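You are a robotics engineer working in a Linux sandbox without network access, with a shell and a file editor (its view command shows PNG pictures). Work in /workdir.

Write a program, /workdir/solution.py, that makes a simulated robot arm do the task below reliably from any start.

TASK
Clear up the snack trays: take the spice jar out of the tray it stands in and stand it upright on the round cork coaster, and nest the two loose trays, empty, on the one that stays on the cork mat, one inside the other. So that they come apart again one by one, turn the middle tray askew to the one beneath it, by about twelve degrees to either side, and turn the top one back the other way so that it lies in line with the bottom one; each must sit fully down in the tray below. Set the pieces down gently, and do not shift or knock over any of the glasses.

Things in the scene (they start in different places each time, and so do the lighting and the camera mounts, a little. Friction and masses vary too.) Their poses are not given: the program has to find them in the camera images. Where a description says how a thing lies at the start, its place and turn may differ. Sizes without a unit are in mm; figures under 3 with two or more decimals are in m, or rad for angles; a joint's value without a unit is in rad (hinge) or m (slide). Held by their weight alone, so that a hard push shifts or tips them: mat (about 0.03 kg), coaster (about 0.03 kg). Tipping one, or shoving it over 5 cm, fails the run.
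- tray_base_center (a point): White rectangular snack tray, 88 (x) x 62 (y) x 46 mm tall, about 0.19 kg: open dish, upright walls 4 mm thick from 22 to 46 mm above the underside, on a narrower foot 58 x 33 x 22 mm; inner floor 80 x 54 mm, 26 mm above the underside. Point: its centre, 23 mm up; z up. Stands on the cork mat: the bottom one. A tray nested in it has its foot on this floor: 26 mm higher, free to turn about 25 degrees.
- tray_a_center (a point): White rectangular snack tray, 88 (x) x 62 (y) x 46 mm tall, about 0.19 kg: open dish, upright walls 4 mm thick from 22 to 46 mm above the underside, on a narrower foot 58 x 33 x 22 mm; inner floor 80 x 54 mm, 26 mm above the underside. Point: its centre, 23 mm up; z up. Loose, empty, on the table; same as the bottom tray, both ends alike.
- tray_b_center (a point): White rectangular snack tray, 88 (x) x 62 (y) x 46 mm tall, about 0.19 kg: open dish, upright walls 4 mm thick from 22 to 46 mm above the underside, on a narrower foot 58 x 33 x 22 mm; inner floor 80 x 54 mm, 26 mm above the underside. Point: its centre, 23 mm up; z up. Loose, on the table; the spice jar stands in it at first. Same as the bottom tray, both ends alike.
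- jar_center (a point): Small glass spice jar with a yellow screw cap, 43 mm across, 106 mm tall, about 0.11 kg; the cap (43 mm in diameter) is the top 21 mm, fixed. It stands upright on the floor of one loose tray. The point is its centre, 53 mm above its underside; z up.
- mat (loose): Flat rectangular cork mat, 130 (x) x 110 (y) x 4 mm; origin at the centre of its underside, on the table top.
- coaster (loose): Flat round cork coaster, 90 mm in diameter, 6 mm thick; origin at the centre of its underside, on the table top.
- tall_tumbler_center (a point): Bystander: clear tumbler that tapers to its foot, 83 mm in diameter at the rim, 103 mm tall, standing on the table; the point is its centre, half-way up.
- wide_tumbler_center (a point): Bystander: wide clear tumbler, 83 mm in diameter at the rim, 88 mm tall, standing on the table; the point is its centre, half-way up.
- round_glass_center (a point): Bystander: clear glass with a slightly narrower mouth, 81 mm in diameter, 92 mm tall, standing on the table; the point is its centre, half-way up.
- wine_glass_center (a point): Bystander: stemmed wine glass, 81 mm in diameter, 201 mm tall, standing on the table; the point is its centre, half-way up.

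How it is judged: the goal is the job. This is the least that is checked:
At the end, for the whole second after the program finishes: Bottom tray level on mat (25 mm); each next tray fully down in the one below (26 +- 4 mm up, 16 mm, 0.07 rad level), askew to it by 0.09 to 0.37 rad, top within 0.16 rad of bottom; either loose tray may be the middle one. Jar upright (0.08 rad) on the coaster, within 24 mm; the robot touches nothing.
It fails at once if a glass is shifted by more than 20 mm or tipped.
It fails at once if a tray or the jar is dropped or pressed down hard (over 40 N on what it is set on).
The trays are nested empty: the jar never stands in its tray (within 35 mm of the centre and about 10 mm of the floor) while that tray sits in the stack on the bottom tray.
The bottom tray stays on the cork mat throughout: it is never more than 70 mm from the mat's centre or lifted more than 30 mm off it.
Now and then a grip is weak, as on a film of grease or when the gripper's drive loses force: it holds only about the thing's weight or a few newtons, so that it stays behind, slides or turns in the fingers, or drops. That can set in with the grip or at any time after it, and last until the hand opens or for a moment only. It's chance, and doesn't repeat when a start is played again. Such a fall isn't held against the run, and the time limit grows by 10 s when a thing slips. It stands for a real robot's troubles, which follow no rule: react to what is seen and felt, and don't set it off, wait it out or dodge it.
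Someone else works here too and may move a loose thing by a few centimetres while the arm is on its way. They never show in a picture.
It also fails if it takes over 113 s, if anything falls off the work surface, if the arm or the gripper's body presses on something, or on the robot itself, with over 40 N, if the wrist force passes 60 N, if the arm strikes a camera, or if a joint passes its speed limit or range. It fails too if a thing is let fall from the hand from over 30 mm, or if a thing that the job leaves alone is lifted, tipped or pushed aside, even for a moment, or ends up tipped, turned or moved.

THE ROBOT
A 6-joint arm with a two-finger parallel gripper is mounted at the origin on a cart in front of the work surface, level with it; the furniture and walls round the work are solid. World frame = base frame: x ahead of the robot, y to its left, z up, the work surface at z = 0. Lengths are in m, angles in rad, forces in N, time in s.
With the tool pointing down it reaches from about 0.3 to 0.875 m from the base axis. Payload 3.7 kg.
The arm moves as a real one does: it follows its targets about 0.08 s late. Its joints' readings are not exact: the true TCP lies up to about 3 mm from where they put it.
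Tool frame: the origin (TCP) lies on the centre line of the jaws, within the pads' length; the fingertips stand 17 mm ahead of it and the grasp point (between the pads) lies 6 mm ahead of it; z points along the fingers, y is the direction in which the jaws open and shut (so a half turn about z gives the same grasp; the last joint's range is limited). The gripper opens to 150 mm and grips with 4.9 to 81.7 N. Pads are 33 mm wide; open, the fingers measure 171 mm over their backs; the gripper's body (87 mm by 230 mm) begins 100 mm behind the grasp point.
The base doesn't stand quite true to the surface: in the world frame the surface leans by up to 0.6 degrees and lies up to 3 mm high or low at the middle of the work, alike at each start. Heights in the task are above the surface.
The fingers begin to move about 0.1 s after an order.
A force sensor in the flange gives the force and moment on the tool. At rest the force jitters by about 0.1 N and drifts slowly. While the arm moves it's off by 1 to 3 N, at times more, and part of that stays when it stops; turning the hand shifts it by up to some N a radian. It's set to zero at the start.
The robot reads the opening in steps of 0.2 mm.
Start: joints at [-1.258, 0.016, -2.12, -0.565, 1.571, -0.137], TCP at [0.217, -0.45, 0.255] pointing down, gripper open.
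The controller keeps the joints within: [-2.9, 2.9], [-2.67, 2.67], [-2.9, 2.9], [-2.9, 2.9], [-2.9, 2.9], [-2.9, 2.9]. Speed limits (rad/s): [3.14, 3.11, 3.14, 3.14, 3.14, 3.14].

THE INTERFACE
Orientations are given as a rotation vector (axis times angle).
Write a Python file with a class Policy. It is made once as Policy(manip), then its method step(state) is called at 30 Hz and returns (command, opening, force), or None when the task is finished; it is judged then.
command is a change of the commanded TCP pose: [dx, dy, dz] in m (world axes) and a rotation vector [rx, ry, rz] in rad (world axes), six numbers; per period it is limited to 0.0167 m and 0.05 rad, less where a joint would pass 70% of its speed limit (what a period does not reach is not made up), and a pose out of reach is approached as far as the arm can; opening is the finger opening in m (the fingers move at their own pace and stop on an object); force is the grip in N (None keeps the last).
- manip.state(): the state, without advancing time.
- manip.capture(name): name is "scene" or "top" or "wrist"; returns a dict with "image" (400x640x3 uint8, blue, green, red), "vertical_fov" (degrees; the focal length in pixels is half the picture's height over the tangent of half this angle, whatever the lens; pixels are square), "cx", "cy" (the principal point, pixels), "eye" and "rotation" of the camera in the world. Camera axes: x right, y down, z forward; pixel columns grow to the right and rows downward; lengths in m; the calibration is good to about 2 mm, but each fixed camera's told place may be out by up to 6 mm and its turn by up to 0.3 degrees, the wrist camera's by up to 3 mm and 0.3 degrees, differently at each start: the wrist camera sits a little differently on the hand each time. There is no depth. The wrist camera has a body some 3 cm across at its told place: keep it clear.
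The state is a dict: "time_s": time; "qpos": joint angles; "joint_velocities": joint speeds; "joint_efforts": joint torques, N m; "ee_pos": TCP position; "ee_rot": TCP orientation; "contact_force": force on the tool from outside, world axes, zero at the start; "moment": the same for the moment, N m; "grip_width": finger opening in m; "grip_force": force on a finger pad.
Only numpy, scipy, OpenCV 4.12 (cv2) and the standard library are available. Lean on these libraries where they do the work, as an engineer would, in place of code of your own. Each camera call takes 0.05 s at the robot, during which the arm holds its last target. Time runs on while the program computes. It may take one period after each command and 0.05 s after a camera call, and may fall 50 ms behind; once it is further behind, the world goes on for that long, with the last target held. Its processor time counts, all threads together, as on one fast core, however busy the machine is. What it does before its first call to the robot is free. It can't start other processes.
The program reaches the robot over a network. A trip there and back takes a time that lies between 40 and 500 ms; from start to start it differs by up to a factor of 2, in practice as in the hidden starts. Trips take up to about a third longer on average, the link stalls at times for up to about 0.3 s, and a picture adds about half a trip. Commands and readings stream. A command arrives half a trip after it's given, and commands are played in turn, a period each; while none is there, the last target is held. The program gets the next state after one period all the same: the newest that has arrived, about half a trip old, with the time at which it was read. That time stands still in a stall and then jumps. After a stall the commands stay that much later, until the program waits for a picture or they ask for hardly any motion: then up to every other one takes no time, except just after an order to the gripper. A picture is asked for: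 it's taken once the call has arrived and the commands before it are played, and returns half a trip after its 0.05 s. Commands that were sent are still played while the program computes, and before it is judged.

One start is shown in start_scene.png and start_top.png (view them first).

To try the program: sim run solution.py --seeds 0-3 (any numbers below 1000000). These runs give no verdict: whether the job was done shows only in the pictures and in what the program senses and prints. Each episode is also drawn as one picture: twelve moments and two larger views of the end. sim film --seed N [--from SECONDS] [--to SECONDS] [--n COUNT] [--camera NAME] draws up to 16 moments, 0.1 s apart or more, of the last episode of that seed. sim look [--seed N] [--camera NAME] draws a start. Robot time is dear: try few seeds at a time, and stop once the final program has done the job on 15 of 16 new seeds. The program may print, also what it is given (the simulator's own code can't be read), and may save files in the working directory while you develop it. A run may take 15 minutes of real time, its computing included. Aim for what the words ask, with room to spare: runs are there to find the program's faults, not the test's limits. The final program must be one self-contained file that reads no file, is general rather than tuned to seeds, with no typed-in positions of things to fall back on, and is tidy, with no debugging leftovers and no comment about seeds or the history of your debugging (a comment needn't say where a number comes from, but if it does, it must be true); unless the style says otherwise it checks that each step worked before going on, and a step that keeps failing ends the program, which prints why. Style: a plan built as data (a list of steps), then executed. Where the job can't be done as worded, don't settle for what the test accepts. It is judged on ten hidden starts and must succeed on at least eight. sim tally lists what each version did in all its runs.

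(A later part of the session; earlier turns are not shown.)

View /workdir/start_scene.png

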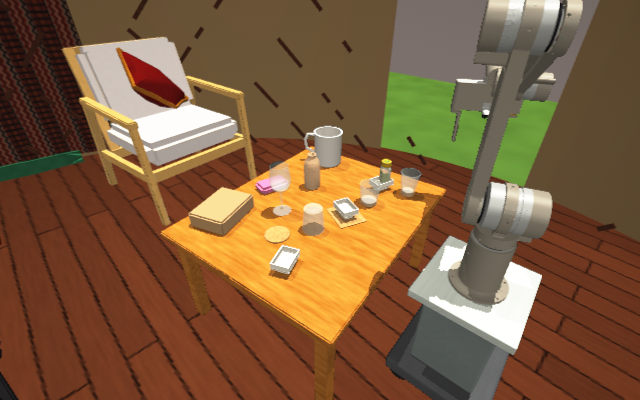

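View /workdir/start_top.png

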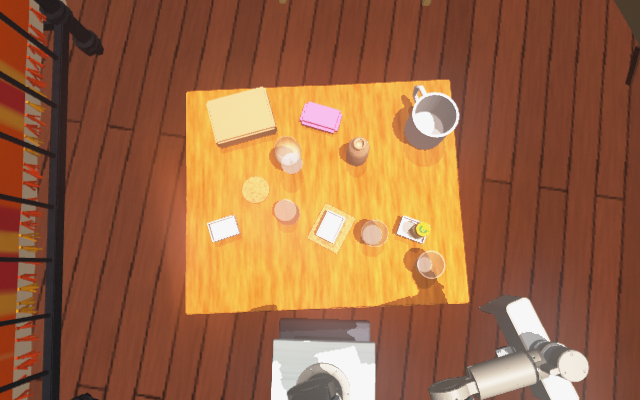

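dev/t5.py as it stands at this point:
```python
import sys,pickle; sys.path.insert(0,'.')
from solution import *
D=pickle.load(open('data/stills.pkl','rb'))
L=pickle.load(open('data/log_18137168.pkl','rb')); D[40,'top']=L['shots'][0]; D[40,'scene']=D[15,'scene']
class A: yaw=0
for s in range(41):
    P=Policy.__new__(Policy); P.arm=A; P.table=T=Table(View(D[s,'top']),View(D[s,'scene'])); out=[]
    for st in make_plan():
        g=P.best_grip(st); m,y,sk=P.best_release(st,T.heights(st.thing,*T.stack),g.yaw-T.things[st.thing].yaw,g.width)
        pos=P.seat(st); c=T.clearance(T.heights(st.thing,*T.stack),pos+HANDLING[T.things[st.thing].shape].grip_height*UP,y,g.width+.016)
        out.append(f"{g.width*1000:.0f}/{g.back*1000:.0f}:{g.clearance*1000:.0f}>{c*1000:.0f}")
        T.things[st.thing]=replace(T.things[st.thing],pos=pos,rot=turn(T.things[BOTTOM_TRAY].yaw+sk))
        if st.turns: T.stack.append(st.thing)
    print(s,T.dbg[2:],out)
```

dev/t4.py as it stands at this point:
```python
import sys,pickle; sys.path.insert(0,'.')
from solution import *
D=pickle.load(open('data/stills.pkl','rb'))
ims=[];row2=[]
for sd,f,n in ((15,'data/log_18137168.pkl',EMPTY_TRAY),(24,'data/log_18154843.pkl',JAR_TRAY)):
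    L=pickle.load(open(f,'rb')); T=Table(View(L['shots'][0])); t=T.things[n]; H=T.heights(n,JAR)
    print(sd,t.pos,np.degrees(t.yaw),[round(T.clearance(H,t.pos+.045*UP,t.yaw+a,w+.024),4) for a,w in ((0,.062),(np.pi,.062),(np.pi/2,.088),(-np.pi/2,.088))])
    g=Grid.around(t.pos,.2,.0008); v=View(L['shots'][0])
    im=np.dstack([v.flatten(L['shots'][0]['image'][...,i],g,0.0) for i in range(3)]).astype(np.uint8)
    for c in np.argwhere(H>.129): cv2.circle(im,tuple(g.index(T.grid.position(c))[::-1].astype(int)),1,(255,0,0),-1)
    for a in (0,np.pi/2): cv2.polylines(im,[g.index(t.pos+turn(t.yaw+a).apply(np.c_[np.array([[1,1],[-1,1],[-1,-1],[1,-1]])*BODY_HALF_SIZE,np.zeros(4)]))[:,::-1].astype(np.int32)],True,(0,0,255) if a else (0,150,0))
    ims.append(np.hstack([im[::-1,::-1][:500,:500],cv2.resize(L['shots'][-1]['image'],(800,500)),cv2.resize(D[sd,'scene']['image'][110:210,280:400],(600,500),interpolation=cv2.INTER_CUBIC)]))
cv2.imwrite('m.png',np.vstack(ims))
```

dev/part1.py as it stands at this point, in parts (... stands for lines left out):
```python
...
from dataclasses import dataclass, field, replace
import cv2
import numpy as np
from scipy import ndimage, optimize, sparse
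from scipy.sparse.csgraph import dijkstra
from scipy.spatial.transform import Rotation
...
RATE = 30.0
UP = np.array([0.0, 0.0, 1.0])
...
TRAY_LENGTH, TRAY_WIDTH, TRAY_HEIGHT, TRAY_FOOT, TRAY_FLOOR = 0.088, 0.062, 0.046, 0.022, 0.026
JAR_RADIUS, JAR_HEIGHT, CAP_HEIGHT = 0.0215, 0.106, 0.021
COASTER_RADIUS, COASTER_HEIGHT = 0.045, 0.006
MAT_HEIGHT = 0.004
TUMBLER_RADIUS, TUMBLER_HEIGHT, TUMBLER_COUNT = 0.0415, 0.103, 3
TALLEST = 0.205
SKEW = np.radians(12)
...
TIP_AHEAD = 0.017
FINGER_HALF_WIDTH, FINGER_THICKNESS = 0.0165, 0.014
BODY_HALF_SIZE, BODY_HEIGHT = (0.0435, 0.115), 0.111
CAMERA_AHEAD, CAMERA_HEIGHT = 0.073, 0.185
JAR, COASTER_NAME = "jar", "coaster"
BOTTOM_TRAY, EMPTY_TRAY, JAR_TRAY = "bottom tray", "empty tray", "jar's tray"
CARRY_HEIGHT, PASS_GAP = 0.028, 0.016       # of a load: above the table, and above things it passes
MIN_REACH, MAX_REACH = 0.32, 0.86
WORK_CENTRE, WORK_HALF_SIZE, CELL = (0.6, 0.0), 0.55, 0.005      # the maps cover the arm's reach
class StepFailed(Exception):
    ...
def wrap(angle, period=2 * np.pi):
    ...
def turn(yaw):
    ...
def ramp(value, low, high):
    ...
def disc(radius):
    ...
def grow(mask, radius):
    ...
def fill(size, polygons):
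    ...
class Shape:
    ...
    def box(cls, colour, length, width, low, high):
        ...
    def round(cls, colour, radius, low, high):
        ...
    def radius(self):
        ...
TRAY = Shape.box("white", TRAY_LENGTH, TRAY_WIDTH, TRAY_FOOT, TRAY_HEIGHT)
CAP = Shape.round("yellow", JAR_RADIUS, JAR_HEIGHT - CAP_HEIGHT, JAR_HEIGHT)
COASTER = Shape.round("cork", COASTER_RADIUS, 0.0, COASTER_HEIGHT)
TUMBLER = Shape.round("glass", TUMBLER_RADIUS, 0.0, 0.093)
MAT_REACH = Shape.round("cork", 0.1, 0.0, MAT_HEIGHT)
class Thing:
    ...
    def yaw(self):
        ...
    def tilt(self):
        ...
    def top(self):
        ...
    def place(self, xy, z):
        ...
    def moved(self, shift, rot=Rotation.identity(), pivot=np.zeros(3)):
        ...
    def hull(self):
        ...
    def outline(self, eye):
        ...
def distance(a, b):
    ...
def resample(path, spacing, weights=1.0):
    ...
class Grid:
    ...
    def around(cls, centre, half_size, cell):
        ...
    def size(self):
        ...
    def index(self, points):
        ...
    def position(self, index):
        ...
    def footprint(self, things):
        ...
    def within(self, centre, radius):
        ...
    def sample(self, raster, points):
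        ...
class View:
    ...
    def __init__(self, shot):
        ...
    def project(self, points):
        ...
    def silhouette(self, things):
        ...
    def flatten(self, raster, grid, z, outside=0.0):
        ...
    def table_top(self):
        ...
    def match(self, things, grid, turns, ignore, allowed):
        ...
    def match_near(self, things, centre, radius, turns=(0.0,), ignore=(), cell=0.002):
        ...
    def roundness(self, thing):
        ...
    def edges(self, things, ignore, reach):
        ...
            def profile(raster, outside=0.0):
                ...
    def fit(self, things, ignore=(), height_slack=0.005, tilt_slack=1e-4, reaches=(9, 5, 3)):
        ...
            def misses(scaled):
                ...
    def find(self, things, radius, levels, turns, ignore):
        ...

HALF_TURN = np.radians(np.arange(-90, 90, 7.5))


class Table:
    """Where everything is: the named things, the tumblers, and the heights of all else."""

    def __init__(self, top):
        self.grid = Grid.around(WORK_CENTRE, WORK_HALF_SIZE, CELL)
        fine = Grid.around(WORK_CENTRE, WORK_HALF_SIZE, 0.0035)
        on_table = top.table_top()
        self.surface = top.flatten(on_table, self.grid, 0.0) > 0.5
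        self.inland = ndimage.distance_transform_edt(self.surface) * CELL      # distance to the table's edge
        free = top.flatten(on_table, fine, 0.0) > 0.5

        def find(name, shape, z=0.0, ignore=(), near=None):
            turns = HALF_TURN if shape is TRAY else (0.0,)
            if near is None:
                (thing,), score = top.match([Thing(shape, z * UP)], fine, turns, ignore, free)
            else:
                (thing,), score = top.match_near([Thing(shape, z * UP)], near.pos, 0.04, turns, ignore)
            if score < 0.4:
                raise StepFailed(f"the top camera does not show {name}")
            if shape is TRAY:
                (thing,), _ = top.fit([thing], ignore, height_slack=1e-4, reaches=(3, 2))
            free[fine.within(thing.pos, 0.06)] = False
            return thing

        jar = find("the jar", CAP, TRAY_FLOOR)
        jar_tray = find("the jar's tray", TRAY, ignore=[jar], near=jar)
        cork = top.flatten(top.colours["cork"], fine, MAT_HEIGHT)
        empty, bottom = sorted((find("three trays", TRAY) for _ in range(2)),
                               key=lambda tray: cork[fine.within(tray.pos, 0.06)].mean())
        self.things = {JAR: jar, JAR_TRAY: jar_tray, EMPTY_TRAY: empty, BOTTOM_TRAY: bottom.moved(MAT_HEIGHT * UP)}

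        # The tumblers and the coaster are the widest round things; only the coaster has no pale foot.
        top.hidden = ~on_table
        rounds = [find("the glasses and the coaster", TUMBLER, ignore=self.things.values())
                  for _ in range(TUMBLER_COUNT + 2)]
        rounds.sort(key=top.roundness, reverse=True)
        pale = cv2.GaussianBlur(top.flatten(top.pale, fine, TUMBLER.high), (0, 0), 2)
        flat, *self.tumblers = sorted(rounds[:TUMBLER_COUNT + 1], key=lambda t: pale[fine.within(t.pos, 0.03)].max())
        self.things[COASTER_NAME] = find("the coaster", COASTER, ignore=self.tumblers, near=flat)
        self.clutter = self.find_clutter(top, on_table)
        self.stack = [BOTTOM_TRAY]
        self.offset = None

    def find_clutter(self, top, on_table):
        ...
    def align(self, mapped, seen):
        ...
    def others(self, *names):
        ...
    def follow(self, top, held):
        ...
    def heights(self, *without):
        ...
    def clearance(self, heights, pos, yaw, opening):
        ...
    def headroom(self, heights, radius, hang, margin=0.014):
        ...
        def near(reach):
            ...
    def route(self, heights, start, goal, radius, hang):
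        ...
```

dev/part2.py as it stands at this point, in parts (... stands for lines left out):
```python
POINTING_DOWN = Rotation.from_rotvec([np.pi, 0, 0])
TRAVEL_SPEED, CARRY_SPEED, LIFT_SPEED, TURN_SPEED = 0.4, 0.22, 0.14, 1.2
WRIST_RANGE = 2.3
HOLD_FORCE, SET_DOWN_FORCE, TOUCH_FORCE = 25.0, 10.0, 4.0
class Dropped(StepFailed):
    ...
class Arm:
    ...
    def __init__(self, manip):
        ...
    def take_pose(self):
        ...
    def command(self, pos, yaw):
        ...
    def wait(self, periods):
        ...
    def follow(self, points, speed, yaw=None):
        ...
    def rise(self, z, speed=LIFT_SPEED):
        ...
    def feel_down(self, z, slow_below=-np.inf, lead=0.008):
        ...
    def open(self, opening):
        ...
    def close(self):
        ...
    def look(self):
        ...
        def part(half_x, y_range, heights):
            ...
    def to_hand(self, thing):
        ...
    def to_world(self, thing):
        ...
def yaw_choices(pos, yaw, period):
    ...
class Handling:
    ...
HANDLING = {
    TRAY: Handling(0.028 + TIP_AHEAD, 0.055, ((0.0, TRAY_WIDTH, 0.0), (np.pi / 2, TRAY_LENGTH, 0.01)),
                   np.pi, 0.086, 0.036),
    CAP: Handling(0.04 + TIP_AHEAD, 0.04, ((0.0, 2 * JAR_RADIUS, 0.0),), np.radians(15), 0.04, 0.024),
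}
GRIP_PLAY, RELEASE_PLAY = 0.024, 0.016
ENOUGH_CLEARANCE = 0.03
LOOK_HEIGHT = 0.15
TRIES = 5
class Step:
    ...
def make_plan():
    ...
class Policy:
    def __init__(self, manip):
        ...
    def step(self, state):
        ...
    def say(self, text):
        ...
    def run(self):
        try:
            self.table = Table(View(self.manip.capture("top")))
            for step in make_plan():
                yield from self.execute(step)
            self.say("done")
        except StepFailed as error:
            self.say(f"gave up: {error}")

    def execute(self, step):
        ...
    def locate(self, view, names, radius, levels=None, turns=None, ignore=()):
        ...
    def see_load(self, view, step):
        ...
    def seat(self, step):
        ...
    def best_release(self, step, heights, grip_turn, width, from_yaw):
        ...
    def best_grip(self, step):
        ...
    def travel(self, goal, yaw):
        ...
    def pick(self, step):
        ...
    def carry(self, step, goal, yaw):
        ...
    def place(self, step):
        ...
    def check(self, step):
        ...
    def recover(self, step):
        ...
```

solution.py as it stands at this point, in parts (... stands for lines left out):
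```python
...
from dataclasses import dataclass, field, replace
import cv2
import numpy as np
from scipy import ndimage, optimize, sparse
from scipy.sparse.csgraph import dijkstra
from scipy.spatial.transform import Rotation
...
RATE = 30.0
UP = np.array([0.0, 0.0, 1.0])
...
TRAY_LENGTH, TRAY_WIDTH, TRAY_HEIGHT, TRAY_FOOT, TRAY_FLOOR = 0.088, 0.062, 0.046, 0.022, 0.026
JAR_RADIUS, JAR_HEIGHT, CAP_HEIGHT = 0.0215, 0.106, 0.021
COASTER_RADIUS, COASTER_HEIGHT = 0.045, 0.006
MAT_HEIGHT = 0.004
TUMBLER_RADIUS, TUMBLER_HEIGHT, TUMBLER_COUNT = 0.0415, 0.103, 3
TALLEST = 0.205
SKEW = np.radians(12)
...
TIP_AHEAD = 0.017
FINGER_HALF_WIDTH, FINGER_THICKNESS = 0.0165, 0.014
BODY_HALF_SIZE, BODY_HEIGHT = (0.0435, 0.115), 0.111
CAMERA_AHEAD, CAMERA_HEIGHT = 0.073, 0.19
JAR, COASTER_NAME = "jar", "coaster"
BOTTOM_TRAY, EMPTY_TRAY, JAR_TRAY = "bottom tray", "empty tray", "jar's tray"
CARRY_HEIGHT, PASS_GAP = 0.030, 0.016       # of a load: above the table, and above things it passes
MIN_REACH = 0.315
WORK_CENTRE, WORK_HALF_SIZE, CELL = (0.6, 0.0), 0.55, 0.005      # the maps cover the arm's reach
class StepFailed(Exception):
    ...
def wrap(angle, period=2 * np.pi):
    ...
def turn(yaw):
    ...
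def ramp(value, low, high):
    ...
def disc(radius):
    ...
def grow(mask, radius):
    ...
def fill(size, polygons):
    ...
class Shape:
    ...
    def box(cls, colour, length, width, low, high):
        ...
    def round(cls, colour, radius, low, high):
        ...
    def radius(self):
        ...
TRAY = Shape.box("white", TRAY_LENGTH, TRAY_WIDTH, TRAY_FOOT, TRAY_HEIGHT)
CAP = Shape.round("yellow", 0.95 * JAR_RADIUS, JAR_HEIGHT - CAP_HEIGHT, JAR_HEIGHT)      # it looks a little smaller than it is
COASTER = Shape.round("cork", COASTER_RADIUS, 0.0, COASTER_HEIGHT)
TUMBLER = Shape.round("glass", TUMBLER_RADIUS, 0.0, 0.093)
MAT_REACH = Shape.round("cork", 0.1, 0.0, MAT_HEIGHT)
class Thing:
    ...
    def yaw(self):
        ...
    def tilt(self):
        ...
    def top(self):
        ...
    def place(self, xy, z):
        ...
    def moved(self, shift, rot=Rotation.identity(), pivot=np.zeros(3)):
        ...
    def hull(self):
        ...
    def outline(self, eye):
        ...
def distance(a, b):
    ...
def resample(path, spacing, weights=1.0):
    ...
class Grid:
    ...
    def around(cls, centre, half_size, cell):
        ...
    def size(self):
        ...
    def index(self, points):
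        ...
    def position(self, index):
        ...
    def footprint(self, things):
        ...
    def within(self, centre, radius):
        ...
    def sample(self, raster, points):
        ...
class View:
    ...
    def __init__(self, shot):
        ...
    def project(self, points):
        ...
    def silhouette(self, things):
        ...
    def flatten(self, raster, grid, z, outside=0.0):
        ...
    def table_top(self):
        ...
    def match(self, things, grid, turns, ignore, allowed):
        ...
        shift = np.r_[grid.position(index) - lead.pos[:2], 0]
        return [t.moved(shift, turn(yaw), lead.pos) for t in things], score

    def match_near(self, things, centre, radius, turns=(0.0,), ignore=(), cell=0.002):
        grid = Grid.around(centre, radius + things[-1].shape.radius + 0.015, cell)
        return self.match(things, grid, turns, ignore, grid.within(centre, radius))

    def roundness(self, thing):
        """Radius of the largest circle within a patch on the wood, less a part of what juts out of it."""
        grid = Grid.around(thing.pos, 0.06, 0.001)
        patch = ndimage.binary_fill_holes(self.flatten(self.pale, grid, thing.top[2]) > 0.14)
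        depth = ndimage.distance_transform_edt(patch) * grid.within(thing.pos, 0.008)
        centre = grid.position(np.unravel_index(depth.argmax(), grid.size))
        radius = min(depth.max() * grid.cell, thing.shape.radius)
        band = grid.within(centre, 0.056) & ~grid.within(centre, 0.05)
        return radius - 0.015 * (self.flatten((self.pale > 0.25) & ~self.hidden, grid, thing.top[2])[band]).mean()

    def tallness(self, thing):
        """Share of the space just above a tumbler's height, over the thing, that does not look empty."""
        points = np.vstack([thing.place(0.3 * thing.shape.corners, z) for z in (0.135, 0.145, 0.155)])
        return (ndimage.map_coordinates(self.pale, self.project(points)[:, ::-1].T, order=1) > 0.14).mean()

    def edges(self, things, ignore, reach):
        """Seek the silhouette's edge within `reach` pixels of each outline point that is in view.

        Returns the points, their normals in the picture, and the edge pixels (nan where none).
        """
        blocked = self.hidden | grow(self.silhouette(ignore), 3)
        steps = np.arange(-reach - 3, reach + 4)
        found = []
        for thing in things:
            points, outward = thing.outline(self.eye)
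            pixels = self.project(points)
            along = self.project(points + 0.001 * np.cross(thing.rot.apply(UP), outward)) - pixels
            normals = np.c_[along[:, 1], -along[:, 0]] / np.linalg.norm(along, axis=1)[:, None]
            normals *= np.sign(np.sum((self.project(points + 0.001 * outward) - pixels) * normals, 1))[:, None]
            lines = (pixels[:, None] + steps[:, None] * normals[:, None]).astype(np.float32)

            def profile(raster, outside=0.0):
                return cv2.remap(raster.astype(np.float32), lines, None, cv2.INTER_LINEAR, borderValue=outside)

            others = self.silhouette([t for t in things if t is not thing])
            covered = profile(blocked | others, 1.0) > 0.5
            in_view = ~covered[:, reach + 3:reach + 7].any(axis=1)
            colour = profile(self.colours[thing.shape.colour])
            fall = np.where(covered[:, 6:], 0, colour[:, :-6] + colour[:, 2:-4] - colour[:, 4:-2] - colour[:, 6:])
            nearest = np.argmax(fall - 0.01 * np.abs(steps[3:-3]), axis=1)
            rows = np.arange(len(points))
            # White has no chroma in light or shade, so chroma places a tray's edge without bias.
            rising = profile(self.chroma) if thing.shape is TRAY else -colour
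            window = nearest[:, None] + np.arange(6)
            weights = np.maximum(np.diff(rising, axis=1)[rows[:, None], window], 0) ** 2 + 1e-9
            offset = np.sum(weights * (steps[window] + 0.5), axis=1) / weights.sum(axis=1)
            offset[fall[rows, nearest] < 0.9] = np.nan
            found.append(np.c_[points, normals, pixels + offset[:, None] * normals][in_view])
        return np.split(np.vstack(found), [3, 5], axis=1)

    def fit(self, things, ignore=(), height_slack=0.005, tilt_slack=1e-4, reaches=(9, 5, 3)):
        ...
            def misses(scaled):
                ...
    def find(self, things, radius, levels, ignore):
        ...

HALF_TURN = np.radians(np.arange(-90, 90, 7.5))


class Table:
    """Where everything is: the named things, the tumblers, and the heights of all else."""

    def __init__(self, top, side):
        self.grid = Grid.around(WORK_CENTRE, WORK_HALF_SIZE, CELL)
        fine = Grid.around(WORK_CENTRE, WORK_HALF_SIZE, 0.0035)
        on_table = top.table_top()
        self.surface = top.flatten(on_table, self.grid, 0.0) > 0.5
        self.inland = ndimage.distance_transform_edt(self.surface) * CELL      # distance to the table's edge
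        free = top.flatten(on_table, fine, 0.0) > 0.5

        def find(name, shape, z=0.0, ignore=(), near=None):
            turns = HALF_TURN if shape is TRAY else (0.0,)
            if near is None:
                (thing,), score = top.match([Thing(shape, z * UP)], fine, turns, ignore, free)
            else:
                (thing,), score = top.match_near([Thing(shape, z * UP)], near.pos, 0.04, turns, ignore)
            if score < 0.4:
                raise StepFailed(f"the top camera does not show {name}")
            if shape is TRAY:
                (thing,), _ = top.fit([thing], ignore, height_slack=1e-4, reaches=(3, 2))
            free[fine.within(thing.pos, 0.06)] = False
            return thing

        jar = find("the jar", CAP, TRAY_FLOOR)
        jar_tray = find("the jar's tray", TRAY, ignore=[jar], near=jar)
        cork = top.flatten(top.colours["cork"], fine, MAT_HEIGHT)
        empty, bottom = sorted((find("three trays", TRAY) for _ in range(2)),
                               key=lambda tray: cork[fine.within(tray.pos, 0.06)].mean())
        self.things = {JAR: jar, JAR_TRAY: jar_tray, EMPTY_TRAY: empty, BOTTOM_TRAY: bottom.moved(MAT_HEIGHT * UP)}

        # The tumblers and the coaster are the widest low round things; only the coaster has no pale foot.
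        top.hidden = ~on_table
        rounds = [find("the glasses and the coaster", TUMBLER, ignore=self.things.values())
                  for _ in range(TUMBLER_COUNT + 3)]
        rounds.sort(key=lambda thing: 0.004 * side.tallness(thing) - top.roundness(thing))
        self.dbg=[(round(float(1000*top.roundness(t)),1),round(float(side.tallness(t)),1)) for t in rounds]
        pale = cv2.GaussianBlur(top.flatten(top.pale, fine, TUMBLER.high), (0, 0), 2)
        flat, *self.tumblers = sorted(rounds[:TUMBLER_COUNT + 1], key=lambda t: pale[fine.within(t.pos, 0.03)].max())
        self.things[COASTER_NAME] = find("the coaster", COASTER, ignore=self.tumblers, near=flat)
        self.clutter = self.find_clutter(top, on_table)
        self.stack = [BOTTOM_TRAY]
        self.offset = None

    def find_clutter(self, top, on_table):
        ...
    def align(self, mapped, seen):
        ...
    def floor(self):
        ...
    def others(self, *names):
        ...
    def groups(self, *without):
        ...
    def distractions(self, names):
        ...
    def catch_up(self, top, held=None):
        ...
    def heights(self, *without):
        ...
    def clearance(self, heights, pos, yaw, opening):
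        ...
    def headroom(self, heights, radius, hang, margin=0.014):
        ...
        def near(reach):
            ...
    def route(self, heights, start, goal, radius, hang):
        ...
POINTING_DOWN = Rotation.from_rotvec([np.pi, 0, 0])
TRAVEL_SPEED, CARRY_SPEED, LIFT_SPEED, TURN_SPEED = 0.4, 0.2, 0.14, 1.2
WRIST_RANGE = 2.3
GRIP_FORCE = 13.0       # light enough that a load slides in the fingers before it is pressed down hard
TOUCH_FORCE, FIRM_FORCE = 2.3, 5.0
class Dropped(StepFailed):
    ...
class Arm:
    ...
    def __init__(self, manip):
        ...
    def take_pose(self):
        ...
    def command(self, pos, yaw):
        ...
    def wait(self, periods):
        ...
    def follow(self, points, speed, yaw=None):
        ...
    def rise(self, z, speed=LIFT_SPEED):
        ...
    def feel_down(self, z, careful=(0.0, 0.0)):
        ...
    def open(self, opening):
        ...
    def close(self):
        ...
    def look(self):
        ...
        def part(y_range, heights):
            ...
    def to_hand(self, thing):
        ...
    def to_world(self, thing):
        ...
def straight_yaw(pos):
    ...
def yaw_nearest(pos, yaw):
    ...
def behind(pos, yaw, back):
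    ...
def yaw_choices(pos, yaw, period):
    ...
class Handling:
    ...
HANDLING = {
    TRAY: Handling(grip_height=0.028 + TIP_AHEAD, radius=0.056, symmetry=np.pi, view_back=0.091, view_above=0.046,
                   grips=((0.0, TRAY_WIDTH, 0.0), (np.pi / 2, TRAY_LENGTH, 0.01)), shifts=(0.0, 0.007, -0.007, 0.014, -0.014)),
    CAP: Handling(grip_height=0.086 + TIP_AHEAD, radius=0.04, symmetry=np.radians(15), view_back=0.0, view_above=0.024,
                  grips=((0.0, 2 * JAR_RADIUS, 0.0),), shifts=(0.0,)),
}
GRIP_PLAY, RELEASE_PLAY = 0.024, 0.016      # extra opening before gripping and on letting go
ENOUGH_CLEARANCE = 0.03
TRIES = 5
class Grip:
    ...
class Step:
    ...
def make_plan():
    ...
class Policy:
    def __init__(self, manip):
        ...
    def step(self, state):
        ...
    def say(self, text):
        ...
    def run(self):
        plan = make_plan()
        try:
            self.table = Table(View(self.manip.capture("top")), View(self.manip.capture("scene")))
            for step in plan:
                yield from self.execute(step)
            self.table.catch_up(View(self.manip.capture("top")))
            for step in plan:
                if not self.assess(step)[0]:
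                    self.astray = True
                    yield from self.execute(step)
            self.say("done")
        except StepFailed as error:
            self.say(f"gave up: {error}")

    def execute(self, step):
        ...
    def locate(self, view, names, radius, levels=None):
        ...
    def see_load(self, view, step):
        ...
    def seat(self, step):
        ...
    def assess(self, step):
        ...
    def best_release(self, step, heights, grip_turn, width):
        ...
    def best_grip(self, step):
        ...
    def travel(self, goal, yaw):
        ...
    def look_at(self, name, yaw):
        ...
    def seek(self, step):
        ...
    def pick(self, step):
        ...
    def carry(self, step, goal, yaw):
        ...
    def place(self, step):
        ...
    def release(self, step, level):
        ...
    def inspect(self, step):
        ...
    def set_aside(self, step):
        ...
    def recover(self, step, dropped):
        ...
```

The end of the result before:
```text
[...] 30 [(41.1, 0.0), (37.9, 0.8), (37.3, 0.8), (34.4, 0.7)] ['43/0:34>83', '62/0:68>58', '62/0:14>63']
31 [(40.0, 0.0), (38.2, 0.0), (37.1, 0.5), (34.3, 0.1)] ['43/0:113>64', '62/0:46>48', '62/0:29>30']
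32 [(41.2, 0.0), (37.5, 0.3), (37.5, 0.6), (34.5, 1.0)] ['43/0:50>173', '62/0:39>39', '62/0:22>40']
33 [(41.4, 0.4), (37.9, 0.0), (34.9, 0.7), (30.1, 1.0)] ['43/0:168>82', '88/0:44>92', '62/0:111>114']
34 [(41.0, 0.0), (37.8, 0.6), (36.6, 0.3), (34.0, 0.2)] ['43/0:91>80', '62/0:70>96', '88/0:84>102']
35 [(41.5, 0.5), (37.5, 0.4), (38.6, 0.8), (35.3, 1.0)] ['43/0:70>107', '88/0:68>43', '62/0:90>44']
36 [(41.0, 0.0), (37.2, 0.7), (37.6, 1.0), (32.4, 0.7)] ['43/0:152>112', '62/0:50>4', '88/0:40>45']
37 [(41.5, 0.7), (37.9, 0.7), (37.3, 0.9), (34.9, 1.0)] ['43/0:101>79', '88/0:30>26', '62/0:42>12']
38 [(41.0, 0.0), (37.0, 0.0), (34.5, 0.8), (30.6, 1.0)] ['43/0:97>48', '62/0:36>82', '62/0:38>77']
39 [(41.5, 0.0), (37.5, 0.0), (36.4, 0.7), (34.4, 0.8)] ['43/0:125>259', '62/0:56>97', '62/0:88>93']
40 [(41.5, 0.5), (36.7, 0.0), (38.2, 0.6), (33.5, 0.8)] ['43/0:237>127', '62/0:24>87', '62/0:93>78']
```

```bash
cd /workdir; python3 - <<'E'
s=open('solution.py').read()
def rep(a,b):
    global s
    assert s.count(a)>=1,a
    s=s.replace(a,b)
i=s.index("    def tallness("); j=s.index("    def edges(")
s=s[:i]+'''    def cover(self, grid, z, radius):
        """For each cell, the share of a level disc at height z over it that does not look empty."""
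        kernel = disc(radius / grid.cell).astype(np.float32)
        return cv2.filter2D(self.flatten(self.pale > 0.12, grid, z), -1, kernel / kernel.sum())

'''+s[j:]
i=s.index("        rounds.sort(key"); j=s.index("        pale = cv2.GaussianBlur")
s=s[:i]+'''        stemmed = np.min([top.cover(fine, 0.0, 0.028), top.cover(fine, 0.15, 0.035), top.cover(fine, 0.2, 0.028),
                          side.cover(fine, 0.14, 0.02), side.cover(fine, 0.18, 0.02)], axis=0)
        rounds.sort(key=lambda t: 0.015 * ramp(stemmed[fine.within(t.pos, 0.035)].max(), 0.7, 0.95) - top.roundness(t))
        self.dbg=[0,0]+[(round(float(1000*top.roundness(t)),1),round(float(stemmed[fine.within(t.pos, 0.035)].max()),2)) for t in rounds]
'''+s[j:]
open('solution.py','w').write(s)
E
python3 dev/t5.py | cut -d"'" -f1
```

```text
0 [(41.4, 0.0), (41.4, 0.0), (41.0, 0.42), (38.2, 0.0), (34.5, 0.55), (31.0, 0.97)] [
1 [(41.5, 0.34), (41.5, 0.09), (41.2, 0.0), (37.6, 0.0), (34.2, 0.55), (30.4, 1.0)] [
2 [(41.5, 0.53), (40.2, 0.0), (41.5, 0.76), (37.2, 0.0), (34.7, 0.75), (30.1, 1.0)] [
3 [(41.5, 0.0), (41.5, 0.3), (40.9, 0.0), (33.8, 0.5), (37.6, 0.78), (30.7, 1.0)] [
4 [(41.5, 0.58), (41.2, 0.0), (41.1, 0.0), (37.6, 0.05), (34.0, 0.83), (31.4, 0.98)] [
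5 [(41.5, 0.16), (41.5, 0.59), (41.5, 0.0), (36.7, 0.2), (34.2, 0.44), (38.4, 0.89)] [
6 [(41.5, 0.55), (41.5, 0.0), (41.0, 0.0), (37.1, 0.08), (33.8, 0.74), (30.1, 1.0)] [
7 [(41.5, 0.04), (41.5, 0.0), (41.4, 0.0), (37.4, 0.0), (34.2, 0.49), (38.6, 0.96)] [
8 [(41.5, 0.59), (41.5, 0.08), (41.4, 0.0), (37.4, 0.0), (36.4, 0.0), (34.5, 0.68)] [
9 [(41.5, 0.0), (41.4, 0.0), (41.2, 0.37), (37.6, 0.0), (34.1, 0.8), (30.5, 1.0)] [
10 [(41.5, 0.0), (41.4, 0.03), (41.2, 0.0), (37.9, 0.34), (34.2, 0.69), (38.1, 1.0)] [
11 [(41.5, 0.57), (41.0, 0.32), (41.5, 0.76), (30.7, 0.65), (34.3, 0.82), (37.5, 0.87)] [
12 [(41.5, 0.0), (41.4, 0.6), (41.3, 0.0), (37.3, 0.11), (38.6, 0.8), (33.3, 0.83)] [
13 [(40.8, 0.0), (39.8, 0.0), (34.5, 0.56), (38.0, 0.88), (41.5, 0.95), (38.4, 0.91)] [
14 [(41.5, 0.0), (41.5, 0.7), (41.3, 0.0), (37.5, 0.08), (37.3, 0.26), (34.6, 0.81)] [
15 [(41.5, 0.0), (41.2, 0.21), (41.1, 0.68), (36.8, 0.0), (32.9, 0.76), (38.3, 0.9)] [
16 [(41.3, 0.0), (41.2, 0.0), (41.1, 0.14), (37.6, 0.55), (34.2, 0.82), (29.7, 1.0)] [
17 [(41.5, 0.7), (41.1, 0.26), (40.8, 0.01), (37.2, 0.0), (38.4, 0.92), (32.7, 0.83)] [
18 [(41.5, 0.43), (41.5, 0.56), (41.3, 0.0), (38.0, 0.58), (34.0, 0.81), (30.5, 1.0)] [
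19 [(41.5, 0.0), (41.5, 0.32), (40.4, 0.39), (38.2, 0.0), (34.6, 0.75), (30.6, 1.0)] [
20 [(41.5, 0.0), (41.5, 0.44), (41.3, 0.0), (38.5, 0.25), (37.9, 0.0), (35.7, 0.0)] [
21 [(41.5, 0.15), (41.2, 0.35), (40.9, 0.04), (37.2, 0.0), (32.7, 0.47), (30.7, 1.0)] [
22 [(41.5, 0.03), (41.5, 0.0), (40.9, 0.04), (37.2, 0.69), (34.5, 0.55), (38.3, 0.92)] [
23 [(41.5, 0.0), (41.5, 0.75), (37.4, 0.65), (39.9, 0.78), (35.4, 0.81), (38.4, 0.94)] [
24 [(41.4, 0.02), (40.7, 0.23), (40.6, 0.0), (36.8, 0.08), (32.2, 0.82), (29.7, 1.0)] [
25 [(41.1, 0.0), (39.9, 0.0), (37.1, 0.31), (33.3, 0.48), (40.8, 0.87), (30.7, 1.0)] [
26 [(41.5, 0.0), (41.5, 0.07), (37.9, 0.25), (41.5, 0.79), (34.2, 0.81), (30.5, 1.0)] [
27 [(41.5, 0.39), (41.5, 0.0), (40.0, 0.12), (37.6, 0.5), (34.4, 0.8), (38.1, 1.0)] [
28 [(41.5, 0.0), (41.3, 0.0), (41.0, 0.58), (36.5, 0.45), (33.8, 0.63), (29.6, 1.0)] [
29 [(41.5, 0.0), (41.5, 0.0), (37.6, 0.0), (37.1, 0.19), (41.5, 0.79), (33.6, 0.63)] [
30 [(41.5, 0.0), (41.5, 0.0), (41.1, 0.06), (37.9, 0.3), (34.4, 0.74), (37.3, 0.85)] [
31 [(41.5, 0.0), (41.5, 0.14), (40.0, 0.0), (38.2, 0.0), (34.3, 0.58), (37.1, 0.87)] [
32 [(41.4, 0.0), (41.2, 0.04), (41.2, 0.45), (37.5, 0.0), (34.5, 0.85), (37.5, 0.93)] [
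33 [(41.5, 0.0), (41.5, 0.0), (41.4, 0.5), (37.9, 0.0), (34.9, 0.84), (30.1, 1.0)] [
34 [(41.5, 0.04), (41.2, 0.15), (41.0, 0.0), (36.6, 0.63), (34.0, 0.62), (37.8, 1.0)] [
35 [(41.5, 0.02), (41.5, 0.0), (37.5, 0.67), (41.5, 0.81), (35.3, 0.79), (38.6, 0.92)] [
36 [(41.5, 0.0), (41.4, 0.0), (41.0, 0.0), (37.6, 0.51), (32.4, 0.7), (37.2, 0.87)] [
37 [(41.5, 0.0), (41.5, 0.23), (41.5, 0.78), (37.3, 0.83), (34.9, 0.83), (37.9, 0.91)] [
38 [(41.5, 0.0), (41.1, 0.0), (41.0, 0.0), (37.0, 0.0), (34.5, 0.77), (30.6, 1.0)] [
39 [(41.5, 0.18), (41.5, 0.0), (41.5, 0.0), (37.5, 0.64), (36.4, 0.12), (34.4, 0.59)] [
40 [(41.5, 0.65), (41.5, 0.0), (41.2, 0.16), (36.7, 0.0), (33.5, 0.78), (38.2, 0.94)] [
```

```bash
cd /workdir; sed -i 's/        self.dbg=\[0,0\]/        self.rounds=list(rounds); self.dbg=[0,0]/' solution.py; cat > dev/t6.py <<'E'
import sys,pickle; sys.path.insert(0,'.')
from solution import *
D=pickle.load(open('data/stills.pkl','rb')); rows=[]
for s in (3,8,11,13,14,15,20,23,25,29,37,39):
    top=View(D[s,'top']); T=Table(top,View(D[s,'scene'])); r=[]
    for t,d in zip(T.rounds,T.dbg[2:]):
        g=Grid.around(t.pos,.075,.001); im=np.clip(top.flatten(top.pale,g,.093)*300+30,0,255).astype(np.uint8)[::-1,::-1].copy()
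        cv2.putText(im,f"{s} {d}",(0,12),0,.42,255); cv2.putText(im,f"{t.pos[:2].round(2)}",(0,145),0,.42,255); r.append(im)
    rows.append(np.hstack(r))
cv2.imwrite('m.png',np.hstack([np.vstack(rows[:6]),np.vstack(rows[6:])]))
E
python3 dev/t6.py
```

View /workdir/m.png

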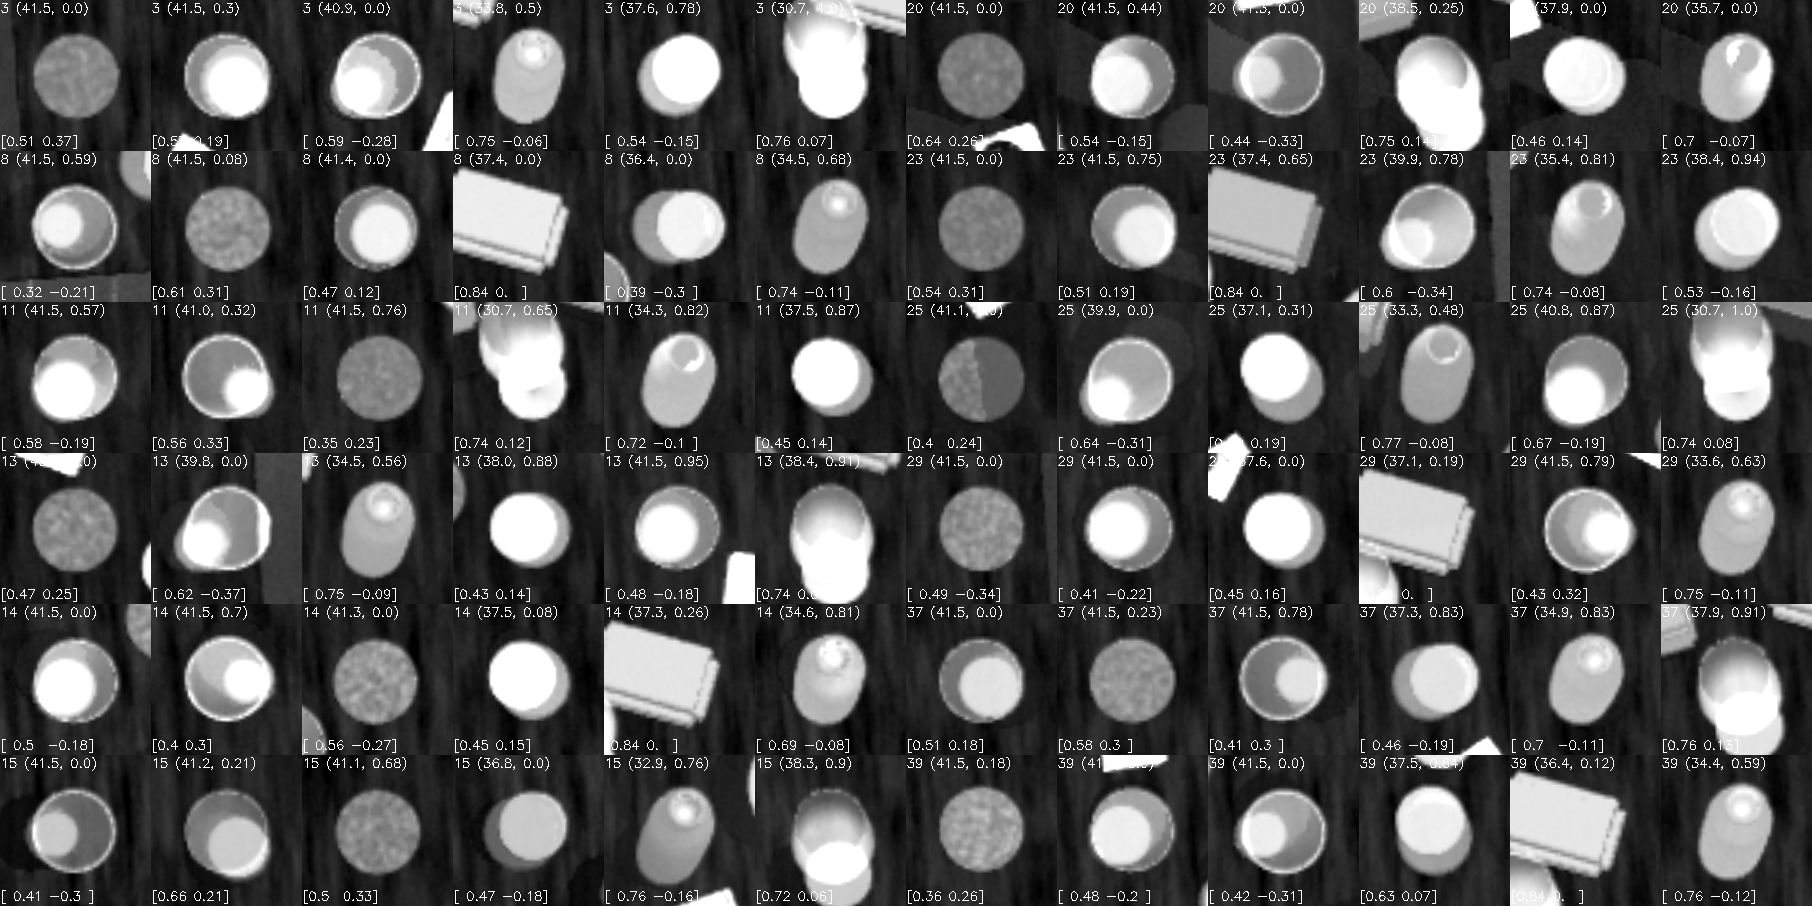

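```bash
cd /workdir; python3 - <<'E'
s=open('solution.py').read()
def rep(a,b):
    global s
    assert s.count(a)>=1,a
    s=s.replace(a,b)
rep("def __init__(self, top, side):","def __init__(self, top):")
rep('Table(View(self.manip.capture("top")), View(self.manip.capture("scene")))','Table(View(self.manip.capture("top")))')
i=s.index("    def roundness("); j=s.index("    def edges(")
s=s[:i]+'''    def patch(self, thing):
        """Width and area of the patch that a thing makes on the wood, at the height of its top."""
        grid = Grid.around(thing.pos, 0.075, 0.001)
        pale = np.where(self.hidden, self.pale - 0.2, self.pale)
        patch = ndimage.binary_fill_holes(self.flatten(pale, grid, thing.top[2]) > 0.14)
        labels, _ = ndimage.label(cv2.morphologyEx(patch.astype(np.uint8), cv2.MORPH_OPEN, disc(14)))
        patch = (labels > 0) & (labels == labels[grid.count // 2, grid.count // 2])
        return 2 * ndimage.distance_transform_edt(patch).max() * grid.cell, patch.sum() * grid.cell ** 2

'''+s[j:]
i=s.index("        # The tumblers and the coaster are"); j=s.index("        self.things[COASTER_NAME] =")
s=s[:i]+'''        # The coaster and the tumblers make wide, compact patches; only the coaster has no pale foot.
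        # Whatever is in doubt is left to the clutter, which counts as tall.
        top.hidden = ~on_table
        rounds = [find("the glasses and the coaster", TUMBLER, ignore=self.things.values())
                  for _ in range(TUMBLER_COUNT + 2)]
        pale = cv2.GaussianBlur(top.flatten(top.pale, fine, TUMBLER.high), (0, 0), 2)
        patches = {thing: top.patch(thing) for thing in rounds}
        rounds.sort(key=lambda thing: -patches[thing][0])
        flat = min(rounds[:-1], key=lambda thing: pale[fine.within(thing.pos, 0.03)].max())
        self.tumblers = [thing for thing in rounds if thing is not flat
                         and patches[thing][0] > 0.072 and patches[thing][1] < 0.0074][:TUMBLER_COUNT]
        self.dbg=[0,0]+[(round(float(patches[t][0]*1000),1),int(patches[t][1]*1e6)) for t in rounds]+[len(self.tumblers)]
'''+s[j:]
open('solution.py','w').write(s)
E
sed -i "s/,View(D\[s,'scene'\]))/)/" dev/t5.py; python3 dev/t5.py | tr -d "'"
```

```text
0 [(86.0, 6451), (84.2, 6202), (82.8, 5575), (76.6, 5558), (71.4, 5738), 3] [43/0:115>70, 62/0:86>78, 62/0:71>84]
1 [(85.9, 6333), (83.2, 5683), (83.2, 5981), (75.3, 5470), (69.9, 5841), 3] [43/0:32>185, 88/0:55>82, 88/0:41>78]
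2 [(86.4, 6658), (84.0, 6033), (83.5, 5687), (74.4, 5261), (70.7, 5572), 3] [43/0:97>109, 88/0:36>41, 62/0:63>66]
3 [(86.0, 6398), (84.8, 6059), (84.0, 5686), (75.2, 5412), (70.2, 5566), 3] [43/0:35>128, 88/0:44>70, 62/0:14>54]
4 [(85.1, 6354), (83.2, 5614), (82.5, 5605), (75.2, 5214), (68.9, 5362), 3] [43/0:76>67, 62/0:45>47, 62/0:56>50]
5 [(85.2, 6186), (84.0, 5710), (83.3, 5639), (73.4, 5001), (69.1, 5815), 3] [43/0:83>53, 62/0:34>52, 62/0:112>33]
6 [(83.8, 5853), (83.3, 5732), (82.0, 5442), (74.4, 5370), (68.4, 5710), 3] [43/0:39>48, 62/0:78>70, 62/0:34>70]
7 [(84.9, 6273), (83.5, 5626), (83.2, 5686), (74.9, 4978), (69.1, 5611), 3] [43/0:53>47, 62/0:58>35, 62/0:83>34]
8 [(85.1, 5893), (84.0, 5751), (82.9, 5608), (74.0, 5723), (69.0, 5588), 3] [43/0:105>63, 62/0:81>93, 62/0:99>87]
9 [(84.9, 6225), (84.0, 5689), (82.5, 5658), (75.2, 5155), (69.0, 5783), 3] [43/0:144>38, 62/0:68>26, 62/0:163>24]
10 [(85.2, 6262), (83.2, 5673), (83.0, 6195), (76.0, 5486), (69.9, 5798), 3] [43/0:36>68, 62/0:59>43, 62/0:28>44]
11 [(86.0, 6392), (84.4, 6167), (83.2, 5660), (75.0, 5055), (70.7, 5665), 3] [43/0:134>60, 88/0:63>31, 62/0:145>65]
12 [(85.2, 6110), (84.0, 5795), (82.9, 5733), (74.7, 4902), (69.8, 5556), 3] [43/0:58>52, 62/0:55>52, 88/0:40>36]
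13 [(84.9, 6666), (84.0, 5868), (82.1, 5589), (75.7, 4931), (69.9, 5619), 3] [43/0:109>39, 62/0:51>51, 62/0:60>28]
14 [(86.0, 6136), (84.0, 5901), (82.7, 5643), (75.0, 5150), (70.2, 5340), 3] [43/0:95>48, 62/0:8>13, 62/0:96>15]
15 [(84.4, 7941), (84.3, 5920), (82.6, 6117), (82.3, 5548), (73.6, 5071), 3] [43/0:239>126, 62/0:22>87, 62/0:92>78]
16 [(85.4, 6255), (82.6, 5696), (82.3, 5732), (75.3, 5402), (68.9, 5483), 3] [43/0:72>193, 62/0:19>79, 62/0:31>67]
17 [(85.5, 6360), (83.5, 5628), (82.3, 5738), (76.2, 5887), (68.4, 5619), 3] [43/0:62>118, 62/0:81>54, 62/0:45>55]
18 [(86.0, 6333), (84.0, 5909), (82.5, 5608), (76.0, 4868), (69.9, 5532), 3] [43/0:38>31, 62/0:68>47, 62/7:15>46]
19 [(85.2, 5907), (84.0, 6156), (83.5, 5667), (76.4, 5190), (69.9, 5581), 3] [43/0:138>45, 62/0:51>74, 62/0:43>71]
20 [(84.0, 5749), (84.0, 6124), (83.5, 5744), (75.9, 5162), (71.5, 5266), 3] [43/0:42>32, 62/0:60>39, 62/0:54>39]
21 [(85.9, 6403), (83.2, 5607), (82.4, 5912), (74.2, 4881), (69.0, 5601), 3] [43/0:69>48, 62/0:85>81, 62/0:47>73]
22 [(85.4, 6356), (83.5, 5686), (83.0, 5598), (74.4, 5352), (69.0, 5196), 3] [43/0:146>216, 62/0:70>129, 62/0:131>121]
23 [(85.9, 6618), (84.1, 5692), (83.5, 5843), (76.8, 5575), (70.9, 5654), 3] [43/0:163>63, 62/14:11>48, 62/0:122>40]
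24 [(84.9, 6027), (84.0, 5745), (82.9, 5692), (73.5, 5292), (69.1, 5529), 3] [43/0:33>37, 62/0:234>54, 62/7:2>49]
25 [(86.0, 6641), (84.0, 6327), (82.2, 5535), (75.9, 5817), (69.4, 5855), 3] [43/0:51>162, 62/0:89>142, 62/0:20>140]
26 [(85.9, 6091), (84.0, 5831), (83.5, 5689), (76.0, 5594), (69.0, 5242), 3] [43/0:72>70, 62/0:30>51, 62/0:28>61]
27 [(85.5, 6615), (84.4, 6148), (84.0, 5722), (75.3, 5026), (69.8, 5687), 3] [43/0:37>41, 88/0:45>99, 62/0:21>95]
28 [(85.1, 6321), (83.2, 5632), (82.7, 5745), (76.6, 6029), (69.1, 5758), 3] [43/0:41>145, 62/0:27>41, 62/0:54>46]
29 [(85.5, 6168), (84.4, 5895), (84.0, 5669), (75.2, 5027), (69.8, 5664), 3] [43/0:29>85, 62/0:66>78, 62/0:19>79]
30 [(86.5, 6527), (84.0, 5669), (83.8, 5722), (75.3, 5373), (70.7, 5808), 3] [43/0:34>83, 62/0:68>58, 62/0:14>63]
31 [(85.4, 6565), (84.0, 5709), (83.4, 5921), (76.4, 5242), (69.4, 5258), 3] [43/0:113>64, 62/0:46>48, 62/0:29>30]
32 [(85.1, 6339), (82.8, 5605), (82.4, 5622), (75.0, 5190), (69.1, 5150), 3] [43/0:50>173, 62/0:39>39, 62/0:22>40]
33 [(85.0, 6091), (84.1, 5715), (83.2, 6150), (75.3, 5144), (69.9, 5102), 3] [43/0:168>82, 88/0:44>92, 62/0:111>114]
34 [(84.9, 6092), (82.4, 5582), (82.1, 5482), (73.2, 5088), (68.4, 5190), 3] [43/0:93>80, 62/0:108>43, 62/0:76>22]
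35 [(85.9, 6155), (84.1, 5850), (83.5, 5608), (75.0, 4707), (70.7, 5634), 3] [43/0:70>107, 88/0:68>43, 62/0:90>44]
36 [(84.1, 6009), (82.9, 5717), (82.0, 5536), (75.2, 5020), (68.4, 5589), 3] [43/0:152>112, 62/0:64>34, 62/0:112>42]
37 [(86.0, 6022), (84.4, 5725), (83.5, 5735), (74.7, 5390), (69.9, 5358), 3] [43/0:106>79, 62/0:17>59, 62/0:105>63]
38 [(84.4, 6050), (82.2, 5600), (82.0, 5464), (74.0, 5253), (69.4, 5548), 3] [43/0:97>48, 62/0:36>82, 62/0:38>77]
39 [(84.9, 6105), (84.0, 5834), (83.5, 5730), (75.3, 5542), (69.1, 5677), 3] [43/0:125>259, 62/0:56>97, 62/0:88>93]
40 [(84.8, 5942), (84.1, 7896), (83.3, 5567), (82.5, 6104), (73.3, 5070), 3] [43/0:237>127, 62/0:24>87, 62/0:93>78]
```

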